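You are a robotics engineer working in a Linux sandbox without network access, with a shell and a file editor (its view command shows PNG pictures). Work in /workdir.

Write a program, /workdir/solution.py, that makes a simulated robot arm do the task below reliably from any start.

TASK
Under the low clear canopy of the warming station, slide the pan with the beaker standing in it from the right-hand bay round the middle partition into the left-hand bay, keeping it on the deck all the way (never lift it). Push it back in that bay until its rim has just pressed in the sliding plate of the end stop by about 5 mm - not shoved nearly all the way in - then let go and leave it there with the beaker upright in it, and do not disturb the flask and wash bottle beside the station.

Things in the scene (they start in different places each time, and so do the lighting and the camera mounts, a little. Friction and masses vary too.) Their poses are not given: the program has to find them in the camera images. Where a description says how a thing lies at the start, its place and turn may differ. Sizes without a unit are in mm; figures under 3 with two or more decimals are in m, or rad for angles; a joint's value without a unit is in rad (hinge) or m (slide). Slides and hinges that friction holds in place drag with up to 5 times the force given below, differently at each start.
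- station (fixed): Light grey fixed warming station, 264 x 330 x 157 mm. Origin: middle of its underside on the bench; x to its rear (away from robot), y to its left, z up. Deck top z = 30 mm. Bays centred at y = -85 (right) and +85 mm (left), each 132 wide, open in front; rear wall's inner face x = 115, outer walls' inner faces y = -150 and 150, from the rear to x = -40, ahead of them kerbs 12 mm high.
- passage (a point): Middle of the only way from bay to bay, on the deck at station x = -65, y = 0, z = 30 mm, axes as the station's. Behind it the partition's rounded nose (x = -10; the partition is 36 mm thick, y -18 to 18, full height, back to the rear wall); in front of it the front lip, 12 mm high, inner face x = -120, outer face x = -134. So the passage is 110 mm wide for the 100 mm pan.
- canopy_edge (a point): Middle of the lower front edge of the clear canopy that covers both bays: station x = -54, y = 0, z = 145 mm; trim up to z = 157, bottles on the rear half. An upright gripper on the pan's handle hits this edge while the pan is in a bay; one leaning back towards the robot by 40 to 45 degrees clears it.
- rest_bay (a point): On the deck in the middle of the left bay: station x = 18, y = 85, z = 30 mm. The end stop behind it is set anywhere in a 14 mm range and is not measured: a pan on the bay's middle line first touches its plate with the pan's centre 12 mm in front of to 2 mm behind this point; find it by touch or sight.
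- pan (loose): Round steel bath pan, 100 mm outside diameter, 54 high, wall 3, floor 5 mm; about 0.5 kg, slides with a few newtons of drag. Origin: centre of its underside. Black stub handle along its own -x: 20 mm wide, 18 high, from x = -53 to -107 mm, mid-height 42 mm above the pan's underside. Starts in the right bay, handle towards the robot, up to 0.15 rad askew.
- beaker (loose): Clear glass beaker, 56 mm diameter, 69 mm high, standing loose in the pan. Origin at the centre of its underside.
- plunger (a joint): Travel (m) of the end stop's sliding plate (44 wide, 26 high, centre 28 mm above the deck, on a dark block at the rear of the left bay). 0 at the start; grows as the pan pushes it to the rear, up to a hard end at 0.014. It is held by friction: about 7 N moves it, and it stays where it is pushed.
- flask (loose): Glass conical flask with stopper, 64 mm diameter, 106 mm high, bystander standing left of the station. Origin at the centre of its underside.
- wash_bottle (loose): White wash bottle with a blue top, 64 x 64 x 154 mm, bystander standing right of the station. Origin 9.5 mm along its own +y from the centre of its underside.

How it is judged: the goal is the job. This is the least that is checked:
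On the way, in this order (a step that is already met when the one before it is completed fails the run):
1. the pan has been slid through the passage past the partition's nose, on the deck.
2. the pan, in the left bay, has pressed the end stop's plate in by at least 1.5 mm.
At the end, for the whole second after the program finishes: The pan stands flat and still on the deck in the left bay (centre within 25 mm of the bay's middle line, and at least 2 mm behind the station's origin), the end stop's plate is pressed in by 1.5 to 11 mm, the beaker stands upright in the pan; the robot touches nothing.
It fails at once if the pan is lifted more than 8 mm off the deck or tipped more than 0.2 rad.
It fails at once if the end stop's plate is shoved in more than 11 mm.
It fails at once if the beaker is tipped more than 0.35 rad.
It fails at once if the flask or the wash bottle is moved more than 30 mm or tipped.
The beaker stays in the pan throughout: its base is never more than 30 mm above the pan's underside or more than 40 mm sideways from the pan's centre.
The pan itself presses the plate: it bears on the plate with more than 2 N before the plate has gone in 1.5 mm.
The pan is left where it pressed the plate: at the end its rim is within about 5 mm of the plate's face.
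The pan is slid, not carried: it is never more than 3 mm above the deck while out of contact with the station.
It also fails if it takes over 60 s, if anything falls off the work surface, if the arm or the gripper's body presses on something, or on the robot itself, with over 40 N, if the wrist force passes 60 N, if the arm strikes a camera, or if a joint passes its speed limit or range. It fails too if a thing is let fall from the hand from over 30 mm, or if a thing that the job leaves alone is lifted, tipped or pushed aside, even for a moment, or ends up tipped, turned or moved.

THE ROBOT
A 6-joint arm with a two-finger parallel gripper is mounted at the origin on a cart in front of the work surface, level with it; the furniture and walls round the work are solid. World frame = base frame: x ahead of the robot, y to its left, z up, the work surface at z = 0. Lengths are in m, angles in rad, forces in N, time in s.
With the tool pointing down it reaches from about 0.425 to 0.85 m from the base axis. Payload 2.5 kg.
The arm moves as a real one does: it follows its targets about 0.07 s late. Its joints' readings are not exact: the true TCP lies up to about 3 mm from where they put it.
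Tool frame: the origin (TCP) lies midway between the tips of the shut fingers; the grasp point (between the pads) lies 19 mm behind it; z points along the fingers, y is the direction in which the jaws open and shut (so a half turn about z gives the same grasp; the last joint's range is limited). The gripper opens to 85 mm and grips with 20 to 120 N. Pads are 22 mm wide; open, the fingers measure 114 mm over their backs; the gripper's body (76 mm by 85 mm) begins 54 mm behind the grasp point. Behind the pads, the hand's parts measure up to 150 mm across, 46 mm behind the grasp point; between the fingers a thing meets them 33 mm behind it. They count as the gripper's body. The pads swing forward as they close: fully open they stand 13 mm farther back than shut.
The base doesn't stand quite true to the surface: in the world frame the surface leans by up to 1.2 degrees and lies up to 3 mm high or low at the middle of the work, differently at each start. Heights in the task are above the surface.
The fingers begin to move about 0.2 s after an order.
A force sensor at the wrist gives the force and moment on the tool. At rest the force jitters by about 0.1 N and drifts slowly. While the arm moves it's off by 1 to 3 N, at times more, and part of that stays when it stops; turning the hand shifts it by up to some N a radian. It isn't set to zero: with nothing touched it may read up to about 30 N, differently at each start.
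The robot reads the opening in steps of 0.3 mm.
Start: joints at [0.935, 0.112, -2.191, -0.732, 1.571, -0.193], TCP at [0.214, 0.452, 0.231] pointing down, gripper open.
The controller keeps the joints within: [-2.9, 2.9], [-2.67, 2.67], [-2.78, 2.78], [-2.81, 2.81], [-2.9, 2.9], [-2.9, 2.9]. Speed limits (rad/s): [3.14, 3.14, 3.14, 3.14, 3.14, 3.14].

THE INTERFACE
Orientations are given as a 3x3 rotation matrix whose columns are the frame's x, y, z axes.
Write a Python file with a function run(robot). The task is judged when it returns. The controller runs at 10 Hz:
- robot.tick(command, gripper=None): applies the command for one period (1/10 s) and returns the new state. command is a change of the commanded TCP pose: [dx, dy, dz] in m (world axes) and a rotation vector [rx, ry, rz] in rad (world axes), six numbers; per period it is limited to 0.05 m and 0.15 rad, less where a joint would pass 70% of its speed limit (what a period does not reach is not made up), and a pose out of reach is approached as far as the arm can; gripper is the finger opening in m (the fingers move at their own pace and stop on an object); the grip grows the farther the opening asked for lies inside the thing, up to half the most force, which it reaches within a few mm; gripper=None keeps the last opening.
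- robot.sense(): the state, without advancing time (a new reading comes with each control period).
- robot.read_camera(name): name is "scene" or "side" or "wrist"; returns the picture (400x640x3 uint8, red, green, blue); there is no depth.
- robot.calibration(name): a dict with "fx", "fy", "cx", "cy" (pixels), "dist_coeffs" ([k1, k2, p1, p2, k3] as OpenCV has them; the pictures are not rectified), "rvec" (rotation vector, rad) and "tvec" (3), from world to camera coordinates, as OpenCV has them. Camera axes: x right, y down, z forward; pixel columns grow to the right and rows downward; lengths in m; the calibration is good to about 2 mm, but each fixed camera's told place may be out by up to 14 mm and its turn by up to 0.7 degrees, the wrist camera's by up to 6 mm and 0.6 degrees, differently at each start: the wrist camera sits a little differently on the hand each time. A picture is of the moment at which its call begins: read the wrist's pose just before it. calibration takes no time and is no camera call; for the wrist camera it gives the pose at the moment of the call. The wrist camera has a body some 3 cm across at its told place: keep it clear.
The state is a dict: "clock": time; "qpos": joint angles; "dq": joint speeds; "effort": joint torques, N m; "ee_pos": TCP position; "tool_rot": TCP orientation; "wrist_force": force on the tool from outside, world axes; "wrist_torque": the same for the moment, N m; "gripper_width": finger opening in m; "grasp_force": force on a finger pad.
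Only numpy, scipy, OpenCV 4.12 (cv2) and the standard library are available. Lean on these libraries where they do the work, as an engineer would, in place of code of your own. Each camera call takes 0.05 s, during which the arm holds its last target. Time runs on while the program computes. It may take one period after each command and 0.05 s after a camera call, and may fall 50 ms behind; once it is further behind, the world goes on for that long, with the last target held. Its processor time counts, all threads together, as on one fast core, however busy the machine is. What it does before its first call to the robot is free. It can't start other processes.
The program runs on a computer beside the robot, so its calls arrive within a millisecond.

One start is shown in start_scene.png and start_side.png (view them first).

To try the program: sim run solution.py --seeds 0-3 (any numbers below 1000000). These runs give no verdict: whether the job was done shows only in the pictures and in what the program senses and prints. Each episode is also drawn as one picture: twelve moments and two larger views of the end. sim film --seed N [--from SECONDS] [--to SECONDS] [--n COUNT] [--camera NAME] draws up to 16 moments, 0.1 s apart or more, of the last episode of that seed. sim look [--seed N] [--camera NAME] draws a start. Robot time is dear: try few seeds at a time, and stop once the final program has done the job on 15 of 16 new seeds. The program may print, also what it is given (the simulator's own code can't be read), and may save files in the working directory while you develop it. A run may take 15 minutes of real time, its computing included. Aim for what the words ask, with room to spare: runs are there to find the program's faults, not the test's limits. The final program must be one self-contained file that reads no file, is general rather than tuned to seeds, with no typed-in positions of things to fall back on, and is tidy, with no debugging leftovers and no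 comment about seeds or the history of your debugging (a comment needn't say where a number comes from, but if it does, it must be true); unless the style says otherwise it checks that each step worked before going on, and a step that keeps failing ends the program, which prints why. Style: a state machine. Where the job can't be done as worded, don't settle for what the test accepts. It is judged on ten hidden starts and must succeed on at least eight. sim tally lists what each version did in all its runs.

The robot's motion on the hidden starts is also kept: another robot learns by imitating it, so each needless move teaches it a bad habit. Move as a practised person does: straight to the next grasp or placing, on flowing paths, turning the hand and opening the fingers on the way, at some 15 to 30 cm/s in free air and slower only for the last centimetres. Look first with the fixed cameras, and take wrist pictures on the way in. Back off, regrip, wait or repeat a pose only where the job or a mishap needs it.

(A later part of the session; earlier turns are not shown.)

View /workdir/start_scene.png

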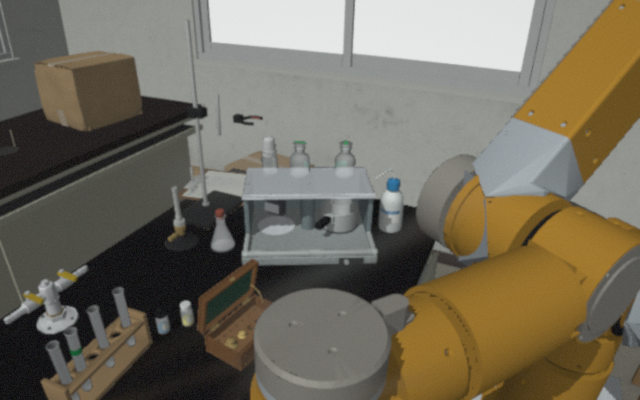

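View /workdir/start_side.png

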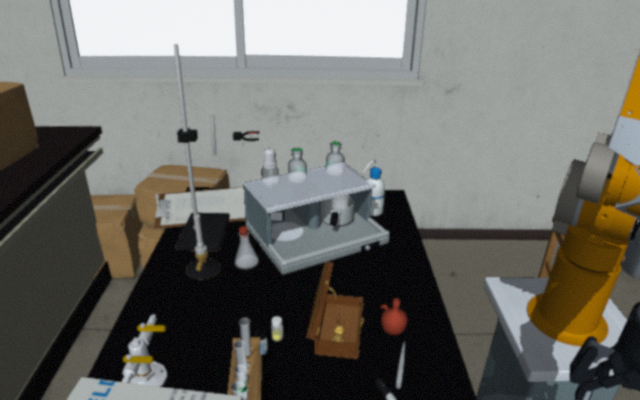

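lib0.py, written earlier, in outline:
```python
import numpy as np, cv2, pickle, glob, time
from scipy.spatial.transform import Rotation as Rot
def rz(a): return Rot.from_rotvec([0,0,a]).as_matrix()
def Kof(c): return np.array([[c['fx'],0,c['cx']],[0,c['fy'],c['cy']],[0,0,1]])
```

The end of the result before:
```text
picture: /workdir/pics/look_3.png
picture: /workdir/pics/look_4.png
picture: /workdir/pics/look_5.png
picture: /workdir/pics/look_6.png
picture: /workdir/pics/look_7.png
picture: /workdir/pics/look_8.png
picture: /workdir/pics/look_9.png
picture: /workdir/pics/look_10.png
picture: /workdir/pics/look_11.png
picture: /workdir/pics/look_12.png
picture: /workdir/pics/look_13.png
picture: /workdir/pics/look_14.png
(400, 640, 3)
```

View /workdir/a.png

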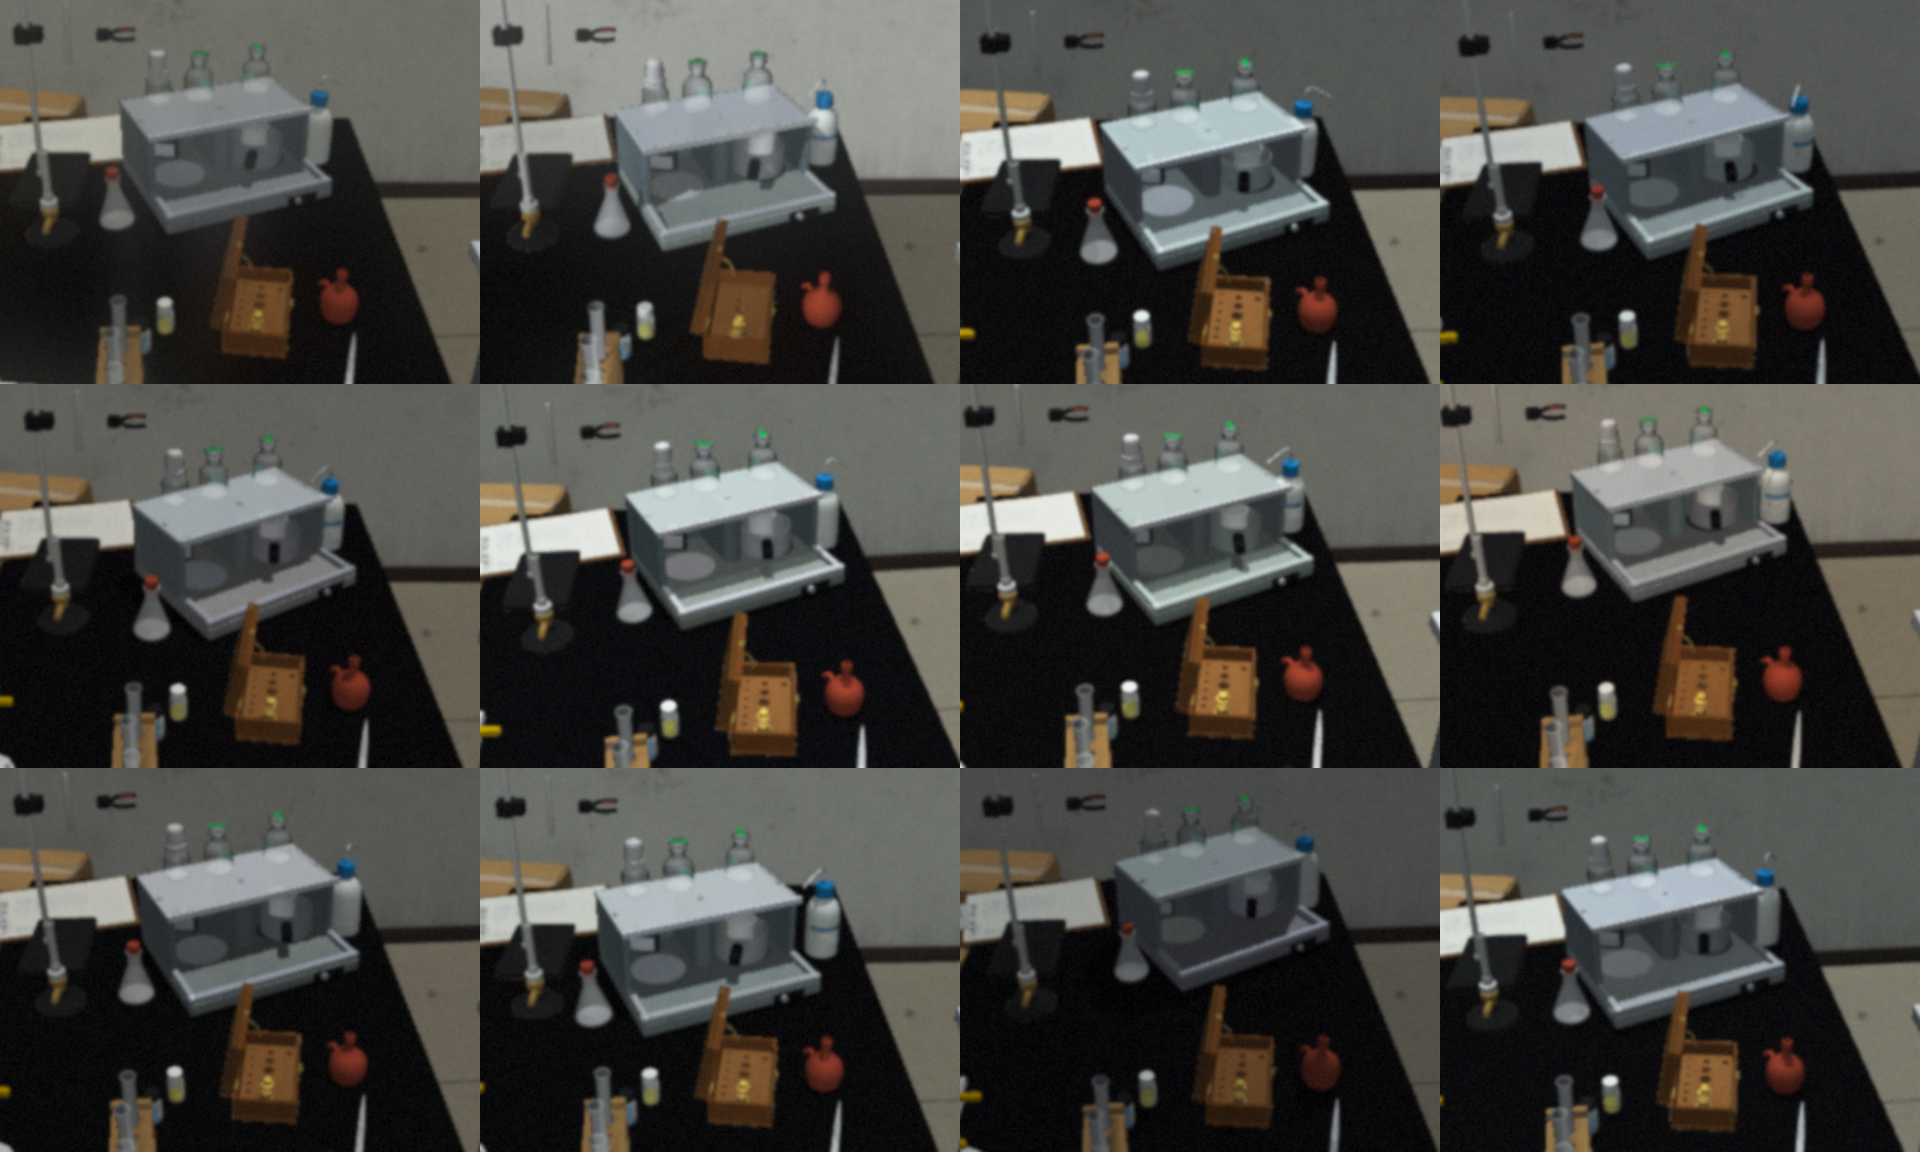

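```bash
cd /workdir; cat > v4.py <<'E'
from lib0 import *
from scipy.optimize import least_squares
fs=sorted(glob.glob('data/p1*'))
# hand-picked corners for a first pose, then overlay the nominal model
pts=[[(92,174),(1368,181),(243,658),(1243,660),(523,255)],[(103,922),(1381,939),(258,1400),(1253,1423),(538,1003)],[(200,1595),(1390,1602),(327,2072),(1265,2074),(581,1691)]]
X=np.array([[-54,165,145],[-54,-165,145],[-132,162,0],[-132,-162,0],[18,85,30]])/1000
rows=[];fr=[]
for f,p in zip(fs,pts):
    d=pickle.load(open(f,'rb'));s,c,im=d['w'][4];p=np.array(p,float);p[:,1]%=750;p=(p+.5)/3-.5+[40,50]
    ok,r,t=cv2.solvePnP(X,p,Kof(c),c['dist_coeffs'],flags=cv2.SOLVEPNP_SQPNP)
    print((cv2.projectPoints(X,r,t,Kof(c),c['dist_coeffs'])[0][:,0]-p).ravel())
    Rc=cv2.Rodrigues(c['rvec'])[0];print(Rc.T@(t.ravel()-c['tvec']),Rot.from_matrix(Rc.T@cv2.Rodrigues(r)[0]).as_euler('xyz'),d['coarse'])
    big=cv2.resize(im[50:300,40:540],None,fx=3,fy=3,interpolation=cv2.INTER_CUBIC)
    a=np.linspace(0,6.28,60);cir=lambda x,y,z,r:np.c_[x+r*np.cos(a),y+r*np.sin(a),z+0*a]
    E=[np.linspace(u,v,30) for u,v in [((-54,165,145),(-54,-165,145)),((-54,165,157),(-54,-165,157)),((-120,165,42),(-120,-165,42)),((-132,162,0),(-132,-162,0))]+[e for k in(1,-1) for e in[((-120,162*k,42),(-40,162*k,42)),((-40,162*k,42),(-40,162*k,145)),((-40,162*k,151),(120,162*k,151)),((-40,150*k,30),(115,150*k,30))]]]+[cir(18,85,30,50),cir(8,0,30,18)]
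    for q in cv2.projectPoints(np.vstack(E)/1000,r,t,Kof(c),c['dist_coeffs'])[0][:,0]:cv2.circle(big,tuple(np.round((q-[40,50]+.5)*3-.5).astype(int)),1,(255,0,0),-1)
    rows.append(big);fr.append(cv2.resize((255*(np.median([w[2] for w in d['w'][:5]],0)[270:400,110:530]/255)**.6).astype(np.uint8),None,fx=4,fy=4,interpolation=cv2.INTER_CUBIC))
cv2.imwrite('a.png',np.vstack(rows)[...,::-1]);cv2.imwrite('b.png',np.vstack(fr)[...,::-1])
E
python3 v4.py
```

View /workdir/a.png

View /workdir/b.png

```text
[-0.6607 -2.375   0.3826 -1.7374  2.756   2.4425 -2.3657  1.8097 -0.1147 -0.8238]
[ 0.5534 -0.3314  0.0011] [ 0.0254  0.0496 -1.1888] (np.float64(0.5512972996136432), np.float64(-0.3300803644191469), np.float64(-1.1999999999999995))
[-0.2378 -1.548   0.6894 -1.8451  1.9255  2.2048 -2.4221  1.513   0.0998 -0.8859]
[ 0.5688 -0.3447 -0.0024] [ 0.0001  0.0472 -0.9702] (np.float64(0.5722861922069478), np.float64(-0.3394583109272916), np.float64(-0.9499999999999993))
[-0.7442 -1.3229  0.0374 -0.555   1.4085  1.0857 -1.0528  0.6487  0.2275 -0.1662]
[ 0.5802 -0.3373 -0.0047] [ 0.0185  0.0373 -1.1921] (np.float64(0.5813317079627988), np.float64(-0.2969452725207353), np.float64(-1.1999999999999995))
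```

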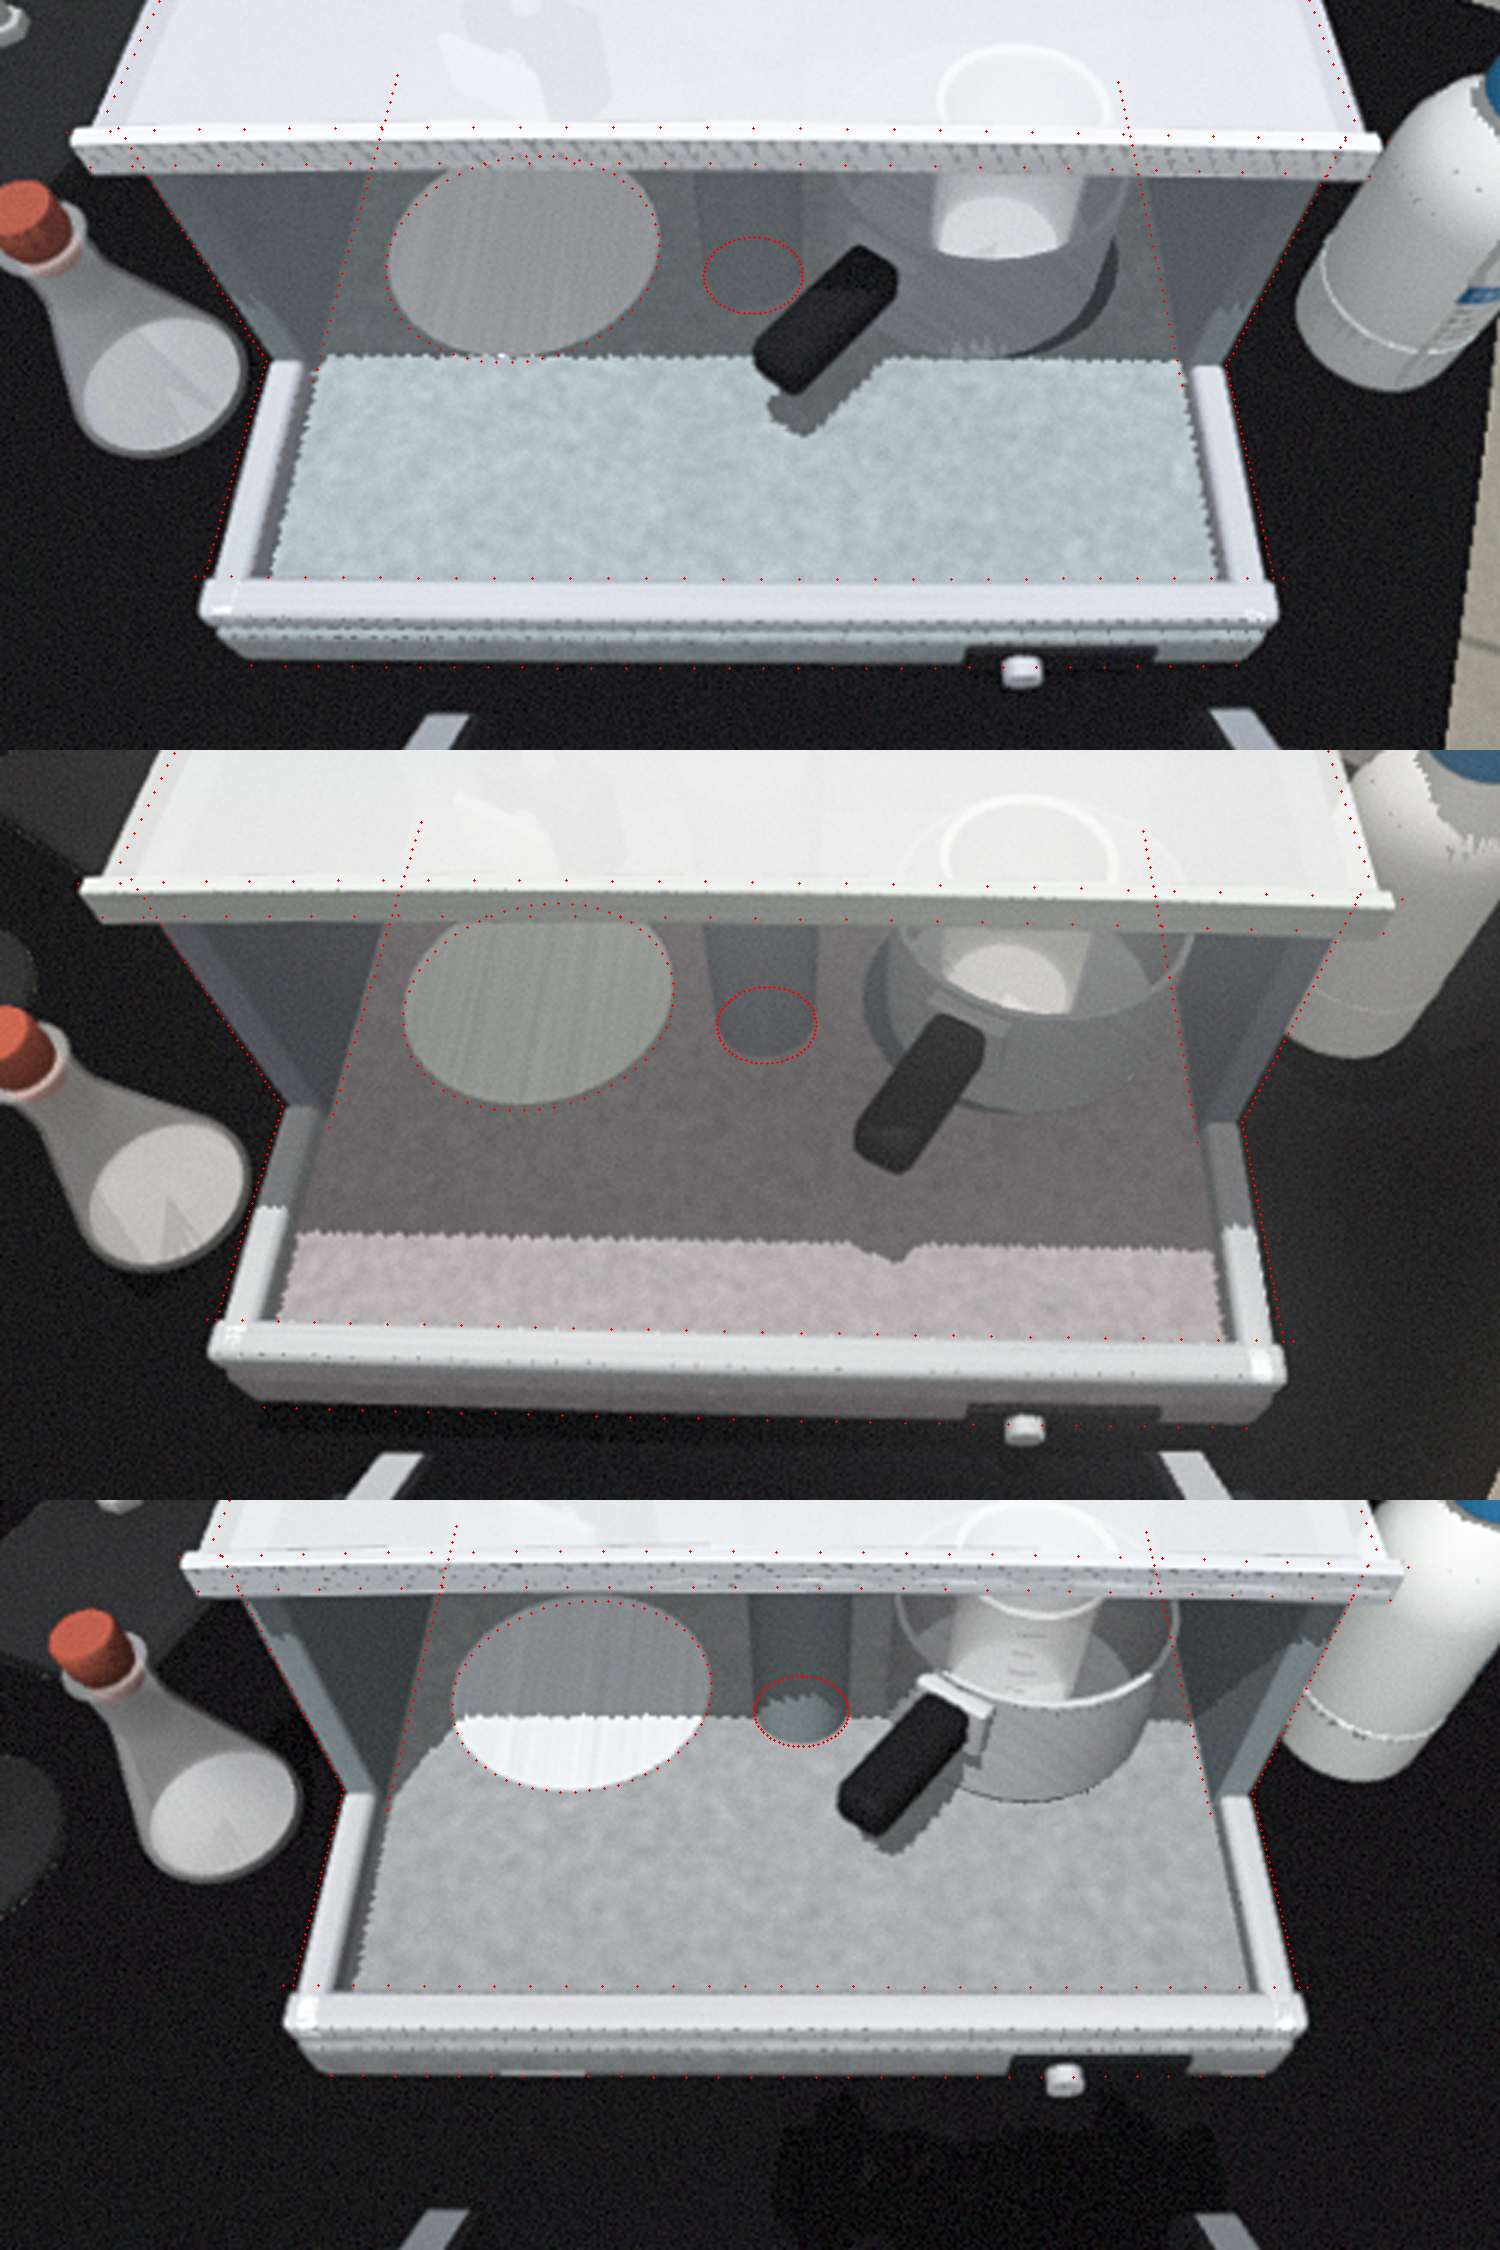

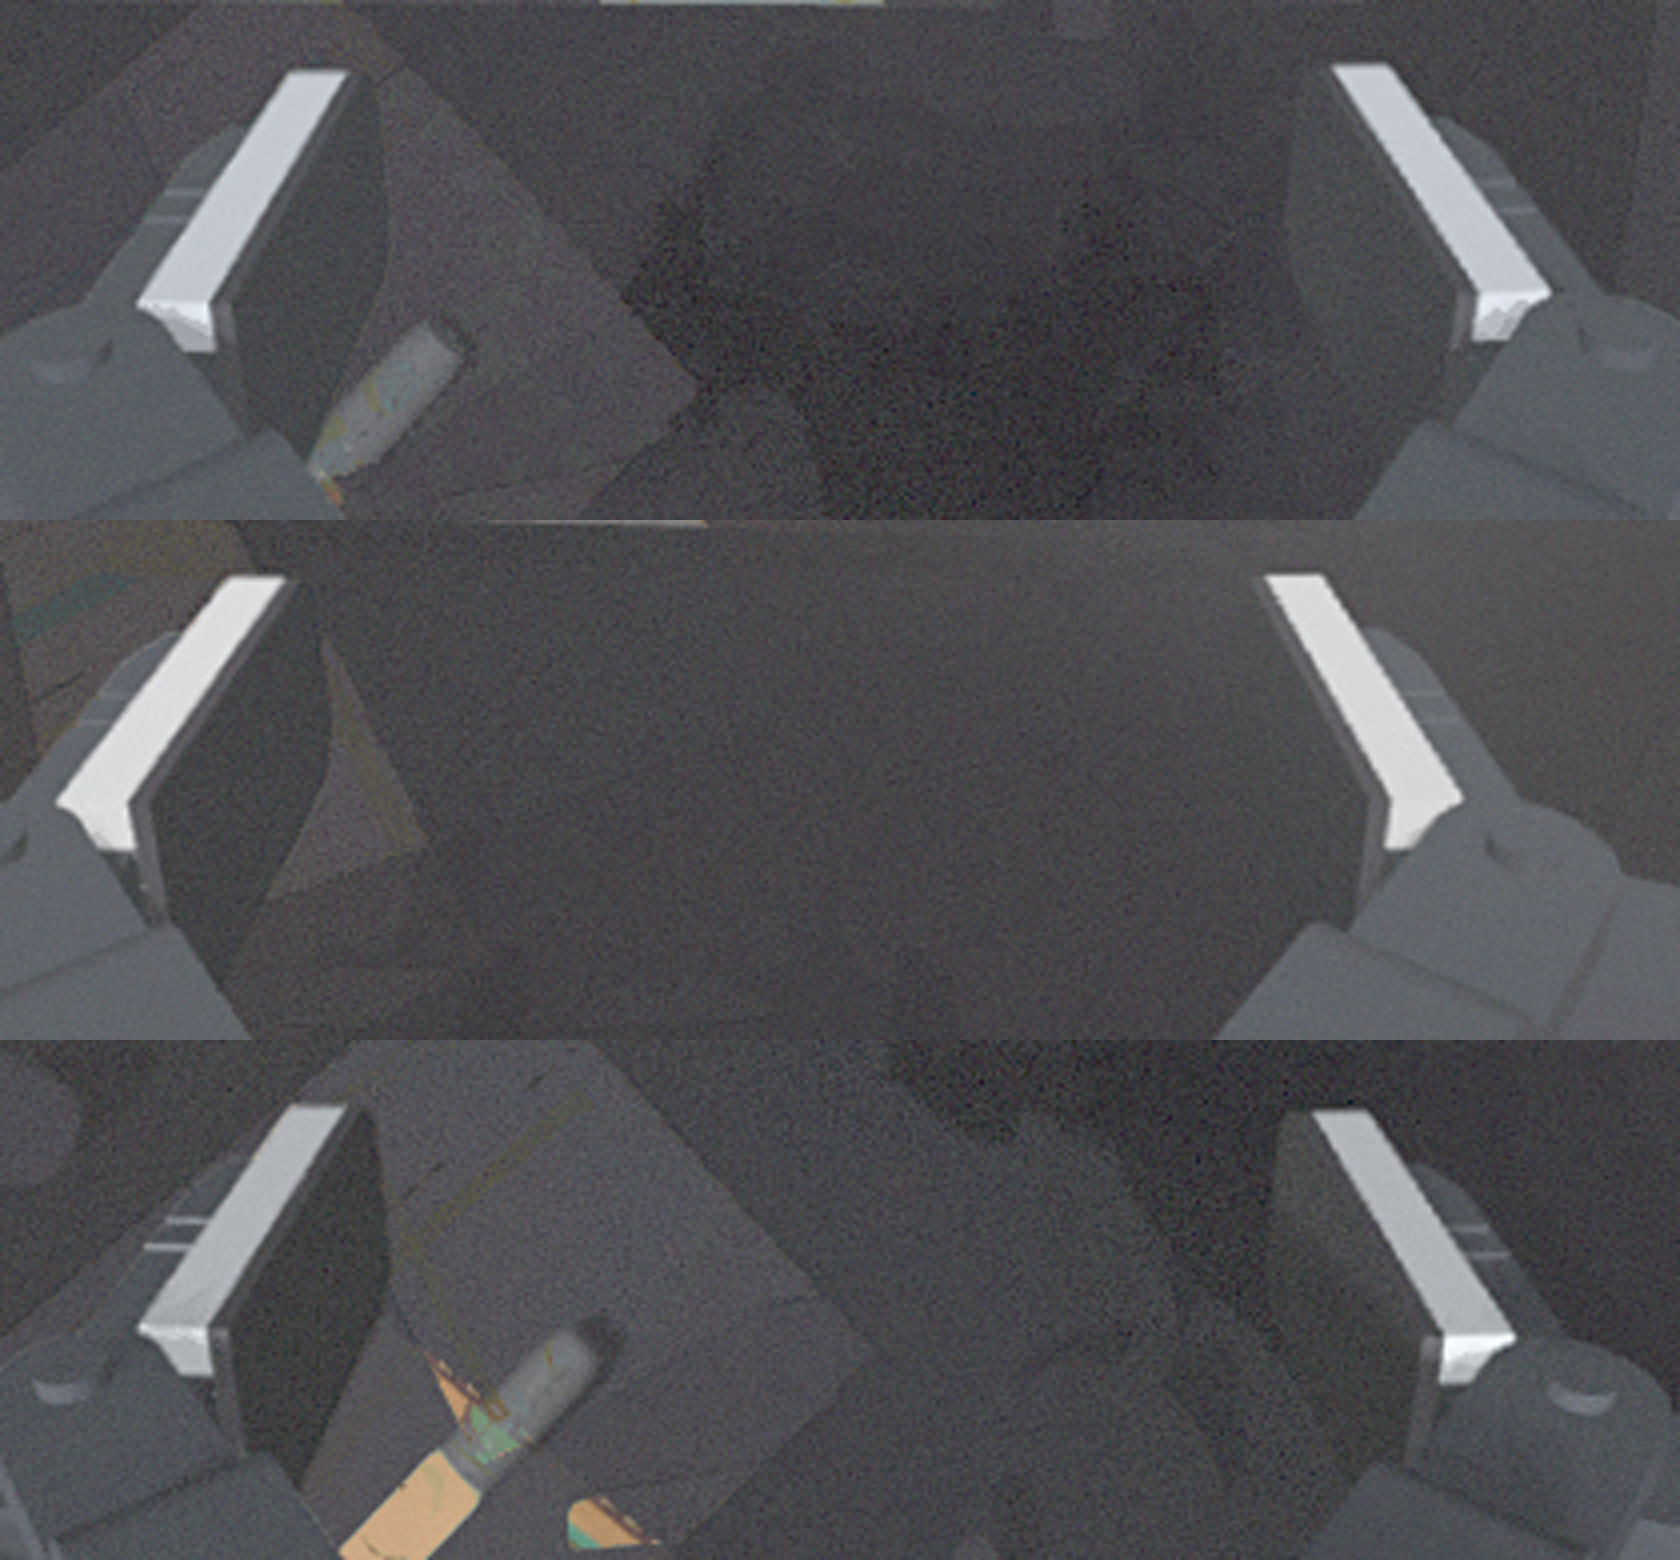

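```bash
cd /workdir; cat > cal.py <<'E'
from lib0 import *
from scipy.optimize import least_squares
def pose(v):
    T=np.eye(4);T[:3,:3]=cv2.Rodrigues(np.array(v[3:],float))[0];T[:3,3]=v[:3];return T
def spose(v): return pose([*v[:3],0,0,v[5]])@pose([0,0,0,v[3],v[4],0])
def proj(c,T,X):
    P=X@T[:3,:3].T+T[:3,3];u=P[...,:2]/P[...,2:];r2=np.minimum((u*u).sum(-1,keepdims=True),3)
    return u*(1+c['dist_coeffs'][0]*r2)*[c['fx'],c['fy']]+[c['cx'],c['cy']]
def chain(P): return np.stack([P[:-1],P[1:]],1)/1000
def line(a,b,n): return chain(np.linspace(a,b,n+1))
def arc(x,y,z,r,a0,a1,n):a=np.linspace(a0,a1,n+1);r=r/np.cos((a1-a0)/n/2);return chain(np.c_[x+r*np.cos(a),y+r*np.sin(a),z+0*a])
def find(g,uv,w,sign=1):
    t=uv[:,1]-uv[:,0];n=np.c_[t[:,1],-t[:,0]];n/=np.linalg.norm(n,axis=1)[:,None]
    o=np.arange(-w-1,w+1.01,.5);P=uv[:,0,None,None]+t[:,None,None]*np.linspace(.1,.9,5)[:,None,None]+n[:,None,None]*o[:,None]
    I=cv2.remap(g,P.reshape(len(uv),-1,2).astype(np.float32),None,cv2.INTER_LINEAR,borderMode=cv2.BORDER_REPLICATE).reshape(P.shape[:3]).mean(1)
    D=I[:,3:]-I[:,:-3];D=D*sign if sign else abs(D);k=D.argmax(1);kk=np.clip(k,1,D.shape[1]-2);i=np.arange(len(k));a,b,c=D[i,kk-1],D[i,kk],D[i,kk+1]
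    off=o[kk]+.75+.25*(a-c)/np.minimum(a-2*b+c,-1e-6);m=uv.mean(1)+n*off[:,None]
    return m,n,(k==kk)&(b>6)&(m>4).all(1)&(m<[635,395]).all(1)
M0=dict(tx=-54,tz=145,bx=-130,bz=0,ky=162,kz=41,wx=-40,wy=162,cy=163,cz=153,lx=-120.5,lz=41.5,dx=18,dr=50,dz=30.3,pi=44,po=50.4,pt=-13,px=11,h0=-107,h1=-53,hw=10,hh=9,hr=4)
SG=dict(tx=.2,tz=.2,lx=.3,lz=.3,dz=.2,px=.05,pt=.2,hw=.3,hh=.3,bz=.5,kz=.5)
def model(m):
    g=type('o',(),m)
    S=[(line((g.tx,160,g.tz),(g.tx,-160,g.tz),24),1),(line((g.bx,150,g.bz),(g.bx,-60,g.bz),18),1),(line((g.lx,-140,g.lz),(g.lx,140,g.lz),20),1),
    (line((-45,g.ky,g.kz),(-118,g.ky,g.kz),8),1),(line((-118,-g.ky,g.kz),(-45,-g.ky,g.kz),8),1),
    (line((g.wx,g.wy,115),(g.wx,g.wy,45),8),1),(line((g.wx,-g.wy,45),(g.wx,-g.wy,115),8),1),
    (line((120,g.cy,g.cz),(-40,g.cy,g.cz),12),1),(line((-40,-g.cy,g.cz),(120,-g.cy,g.cz),12),1),
    (arc(g.dx,85,g.dz,g.dr,1.4,4.9,16),1),(arc(8,0,30,18,2,4.3,5),0),(line((-30,150,30),(40,150,30),6),0),(line((-30,-150,30),(20,-150,30),5),0)]
    F=[(np.vstack([line((g.px,-g.po,-15),(g.px,-g.po,-48),5),line((g.px,-g.pi,-48),(g.px,-g.pi,-15),5),line((g.px,-45,g.pt),(g.px,-49.5,g.pt),2),
       line((g.px,g.po,-48),(g.px,g.po,-15),5),line((g.px,g.pi,-15),(g.px,g.pi,-48),5),line((g.px,49.5,g.pt),(g.px,45,g.pt),2)]),1)]
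    H=np.array([(g.h0+g.h1)/2,0,42])+np.sign(SP)*(np.array([(g.h1-g.h0)/2,g.hw,g.hh])-g.hr)+SP*g.hr
    return S,F,H/1000
u=np.array([-1,-.5,-.01,.01,.5,1]);SP=np.stack(np.meshgrid(u,u,u),-1).reshape(-1,3);SP=SP[abs(SP).max(1)==1];SP/=np.linalg.norm(SP,axis=1)[:,None]
RIM=[(arc(0,0,54,47,3.3,4.3,8),1),(arc(0,0,0.3,50,3.4,4.9,8),0)]
if __name__=='__main__':
  D=[pickle.load(open(f,'rb')) for f in sorted(glob.glob('data/p1*'))]
  X=np.zeros((3,15));X[:,[0,1,5]]=[[.555,-.335,-1.189],[.571,-.348,-.97],[.581,-.338,-1.192]];X[:,12:]=[[.018,-.082,-.66],[.016,-.09,-.5],[.012,-.085,-.62]];X[:,6]=[.003,-.004,.002]
  keys=list(M0);x=np.r_[X.ravel(),[M0[k]/1000 for k in keys]];V=[2,3,4,5,6,7,8]
  def frames(v,s,c):
    C=pose(v[6:12])@pose(np.r_[c['tvec'],c['rvec']]);E=np.eye(4);E[:3,:3]=s['tool_rot'];E[:3,3]=s['ee_pos'];St=C@spose(v)
    return St,C@E,St@pose([v[12],v[13],.03,0,0,v[14]])
  for it,w in enumerate([10,8,5,3,2,2]):
    obs=[];S,F,H=model(dict(zip(keys,x[45:]*1000)))
    for i,d in enumerate(D):
      for j in V:
        s,c,im=d['w'][j];g=cv2.cvtColor(im,cv2.COLOR_RGB2GRAY).astype(np.float32);T=frames(x[15*i:15*i+15],s,c)
        for f,G in ((0,S),(1,F if j in(3,4) else []),(2,RIM if it>3 else [])):
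          for k,(E,sg) in enumerate(G):obs.append((i,j,f,k,*find(g,proj(c,T[f],E),w,sg)))
        if it>0:
          h=cv2.convexHull(proj(c,T[2],H).astype(np.float32),returnPoints=False)[:,0];k=np.c_[h,np.roll(h,-1)];obs.append((i,j,3,k,*find(g,proj(c,T[2],H[k]),w+2)))
    def parts(x):
        S,F,H=model(dict(zip(keys,x[45:]*1000)));TT={(i,j):frames(x[15*i:15*i+15],*D[i]['w'][j][:2]) for i in range(3) for j in V};r=[]
        for i,j,f,k,m,n,ok in obs:
            E=H[k] if f==3 else (S,F,RIM)[f][k][0];r.append(((proj(c,TT[i,j][min(f,2)],E.mean(1))-m)*n).sum(1)[ok])
        return r
    def res(x):
        Xs=x[:45].reshape(3,15)
        return np.r_[np.concatenate(parts(x)),(Xs[:,6:12]/([.004]*3+[.007]*3)).ravel()*.4,np.repeat([(v*1000-M0[k])/(SG.get(k,3) if it>1 else .05)*.2 for k,v in zip(keys,x[45:])],25)]
    x=least_squares(res,x,loss='soft_l1' if it<3 else 'cauchy',f_scale=.5,x_scale=.001,max_nfev=20).x
  print(x[:45].reshape(3,15));print({k:round(float(v)*1000,2) for k,v in zip(keys,x[45:])})
  P=parts(x)
  for i in range(3):
    for j in V:print(i,j,' '.join('%5.2f/%.2f'%(np.median(r),np.std(r)) if len(r) else '    -     ' for o,r in zip(obs,P) if o[:2]==(i,j) and o[2]!=1))
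  rows=[]
  for i,d in enumerate(D):
    s,c,im=d['w'][8];T=frames(x[15*i:15*i+15],s,c);big=cv2.resize((255*(im[60:260,160:420]/255)**.6).astype(np.uint8),None,fx=3,fy=3,interpolation=cv2.INTER_CUBIC)
    for q in np.vstack([cv2.convexHull(proj(c,T[2],H).astype(np.float32))[:,0]]+[proj(c,T[2],arc(0,0,z,50,0,6.28,50).mean(1)) for z in(0,54)]):cv2.circle(big,tuple(np.round((q-[160,60]+.5)*3-.5).astype(int)),1,(255,0,0),-1)
    rows.append(big)
  cv2.imwrite('a.png',np.vstack(rows)[...,::-1])
E
time python3 cal.py
```

View /workdir/a.png

```text
[[ 0.5554 -0.3397  0.0112  0.0049  0.0019 -1.2021  0.0045  0.0046  0.0046 -0.0083 -0.0125  0.0002  0.0154 -0.077  -0.6902]
 [ 0.5685 -0.3538  0.0088 -0.012  -0.001  -0.9794 -0.0024  0.0032  0.0058 -0.01   -0.0077 -0.0007  0.0154 -0.0933 -0.5304]
 [ 0.5858 -0.3438  0.005   0.0103  0.0025 -1.1842  0.0019  0.0068  0.003  -0.0059  0.0003  0.01    0.0117 -0.0808 -0.6235]]
{'tx': -53.89, 'tz': 145.11, 'bx': -134.89, 'bz': 7.47, 'ky': 161.38, 'kz': 39.96, 'wx': -38.84, 'wy': 161.49, 'cy': 163.54, 'cz': 151.32, 'lx': -120.33, 'lz': 38.83, 'dx': 18.81, 'dr': 49.79, 'dz': 28.56, 'pi': 45.69, 'po': 51.0, 'pt': -13.0, 'px': 11.0, 'h0': -106.24, 'h1': -53.04, 'hw': 9.81, 'hh': 8.72, 'hr': 5.23}
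0 2 -0.11/0.17 -0.03/0.03  0.04/0.06  0.18/0.04  0.19/0.12  0.18/0.13  0.22/0.05     -       0.12/0.36 -0.07/0.19  0.27/0.15 -0.46/0.12  0.47/0.13  0.34/0.09 -1.30/0.88 -0.09/0.16
0 3 -0.10/0.37  0.02/0.05 -0.22/0.05  0.27/0.02  0.10/0.06  0.19/0.13  0.13/0.05  0.34/0.03  0.27/0.31 -0.01/0.26 -0.16/0.01 -0.58/0.09  0.27/0.12  0.33/0.11 -1.26/0.86  0.03/0.19
0 4  0.04/0.35 -0.11/0.11 -0.35/0.08  0.17/0.05 -0.16/0.05  0.27/0.10 -0.01/0.06  0.10/0.66  0.16/0.30  0.05/0.24 -0.55/0.00 -0.58/0.13  0.36/0.10  0.13/0.09 -1.29/0.88  0.13/0.21
0 5  0.02/0.24 -0.16/0.09 -0.47/0.76  0.05/0.07  0.02/0.05  0.19/0.09 -0.05/0.07 -0.10/0.26  0.19/0.41  0.03/0.08     -      -0.54/0.15  0.45/0.22  0.15/0.13 -1.47/0.90  0.13/0.16
0 6 -0.15/0.31 -0.21/0.12 -0.24/0.15 -0.20/0.11  0.10/0.12 -0.21/0.23 -0.10/0.10  0.45/1.40  0.13/0.32 -0.04/0.21  0.25/0.60 -0.07/0.10  0.23/0.05  0.05/0.33 -1.15/0.83  0.12/0.20
0 7 -0.04/0.21 -0.11/0.26  0.04/0.24 -0.34/0.26  0.05/0.19     -      -0.18/0.10     -      -0.02/0.35 -0.05/0.24 -0.46/0.51  0.14/0.08  0.21/0.18  0.12/0.07 -1.17/0.91  0.13/0.21
0 8  0.02/0.21  0.07/0.74  0.29/0.69     -      -0.13/0.07     -      -0.30/0.07     -      -0.27/0.27 -0.16/0.28     -       0.21/0.17  0.14/0.07  0.12/0.03 -0.63/0.66  0.14/0.40
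1 2 -0.07/0.52 -0.03/0.05  0.13/0.09  0.14/0.10  0.02/0.08 -0.00/0.07  0.45/0.03     -          -      -0.14/0.15  0.17/0.13 -0.47/0.07  0.54/0.18  0.29/0.17 -1.33/0.12 -0.15/0.27
1 3  0.09/0.14  0.16/0.04  0.05/0.08  0.02/0.11 -0.13/0.05  0.18/0.07  0.25/0.05  0.26/0.08  0.17/0.18  0.03/0.07  0.10/0.08 -0.42/0.13  0.59/0.07  0.37/0.11     -      -0.18/0.18
1 4  0.14/0.25  0.12/0.10 -0.02/0.12  0.07/0.08 -0.11/0.11  0.23/0.10  0.16/0.09  0.22/0.12  0.07/0.21  0.05/0.08  0.11/0.17 -0.44/0.04  0.44/0.10  0.31/0.19     -      -0.12/0.16
1 5  0.06/0.17  0.07/0.13  0.06/0.28 -0.10/0.13 -0.06/0.06  0.10/0.09 -0.00/0.04  0.08/0.17 -0.02/0.18 -0.04/0.07  0.06/0.15 -0.47/0.06  0.42/0.07  0.13/0.14     -      -0.13/0.20
1 6 -0.13/0.49 -0.01/0.16  0.17/0.24 -0.22/0.43  0.12/0.05 -0.12/0.07 -0.12/0.12 -0.25/0.17  0.02/0.21 -0.10/0.05  0.09/0.21 -0.15/0.05  0.28/0.05 -0.03/0.79 -1.07/0.00  0.08/0.24
1 7 -0.10/0.67  0.19/0.22  0.17/0.33 -0.32/0.38  0.03/0.09  0.01/0.03 -0.02/0.10     -      -0.10/0.20  0.04/0.10  0.21/0.31  0.01/0.10  0.28/0.04  0.14/0.69 -1.06/0.00  0.02/0.18
1 8  0.20/0.60  0.36/0.29  0.37/0.16     -      -0.17/0.09     -      -0.21/0.07     -      -0.49/0.26 -0.00/0.13  0.28/0.42  0.12/0.07  0.27/0.04  0.24/0.12 -1.47/0.00  0.09/0.25
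2 2  0.11/0.45  0.04/0.09  0.23/0.26  0.30/0.03  0.28/0.09  0.48/0.15  0.39/0.43     -      -0.88/0.10  0.21/0.22  0.26/0.28 -0.35/0.13  0.67/0.25     -       0.09/0.27  0.04/0.34
2 3 -0.31/0.34 -0.11/0.08 -0.04/0.14  0.04/0.05  0.19/0.02 -0.07/0.10  0.44/0.22  0.19/0.03  0.72/0.64 -0.17/0.17  0.09/0.18 -0.33/0.03  0.76/0.06     -      -0.07/0.35  0.03/0.27
2 4  0.04/0.33  0.17/0.14 -0.44/0.06  0.28/0.07 -0.16/0.09  0.36/0.08 -0.14/0.63  0.40/0.50  0.03/0.33  0.12/0.13  0.24/0.08 -0.61/0.09  0.32/0.07 -1.18/0.29 -0.18/0.22  0.13/0.66
2 5 -0.04/0.32 -0.20/0.07 -0.19/0.03 -0.14/0.04 -0.06/0.07 -0.15/0.13 -0.17/0.64 -0.25/0.34  0.18/0.37  0.02/0.13  0.23/0.19 -0.27/0.04  0.49/0.16 -1.37/0.00 -0.12/0.29 -0.06/0.38
2 6 -0.05/0.33 -0.04/0.12 -0.15/0.08  0.13/0.05  0.09/0.05  0.03/0.13 -0.12/0.61 -0.15/0.33  0.04/0.35  0.04/0.11  0.22/0.16 -0.48/0.08  0.36/0.12 -0.02/0.32 -0.31/0.26  0.01/0.23
2 7  0.11/0.28 -0.24/0.21  0.12/0.18 -0.25/0.04 -0.02/0.05 -0.42/0.17 -0.66/0.71 -1.63/0.00 -0.19/0.36  0.02/0.13  0.18/0.28 -0.10/0.07  0.33/0.04 -0.35/0.00 -0.36/0.30  0.04/0.31
2 8  0.18/0.24  0.04/0.34  0.16/0.24 -0.24/0.08 -0.09/0.07     -      -0.26/0.66     -      -0.08/0.12  0.06/0.09  0.29/0.26 -0.18/0.09  0.41/0.02  0.04/0.00 -0.36/0.39 -0.07/0.37

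real	0m26.800s
user	0m44.704s
sys	0m0.179s
```

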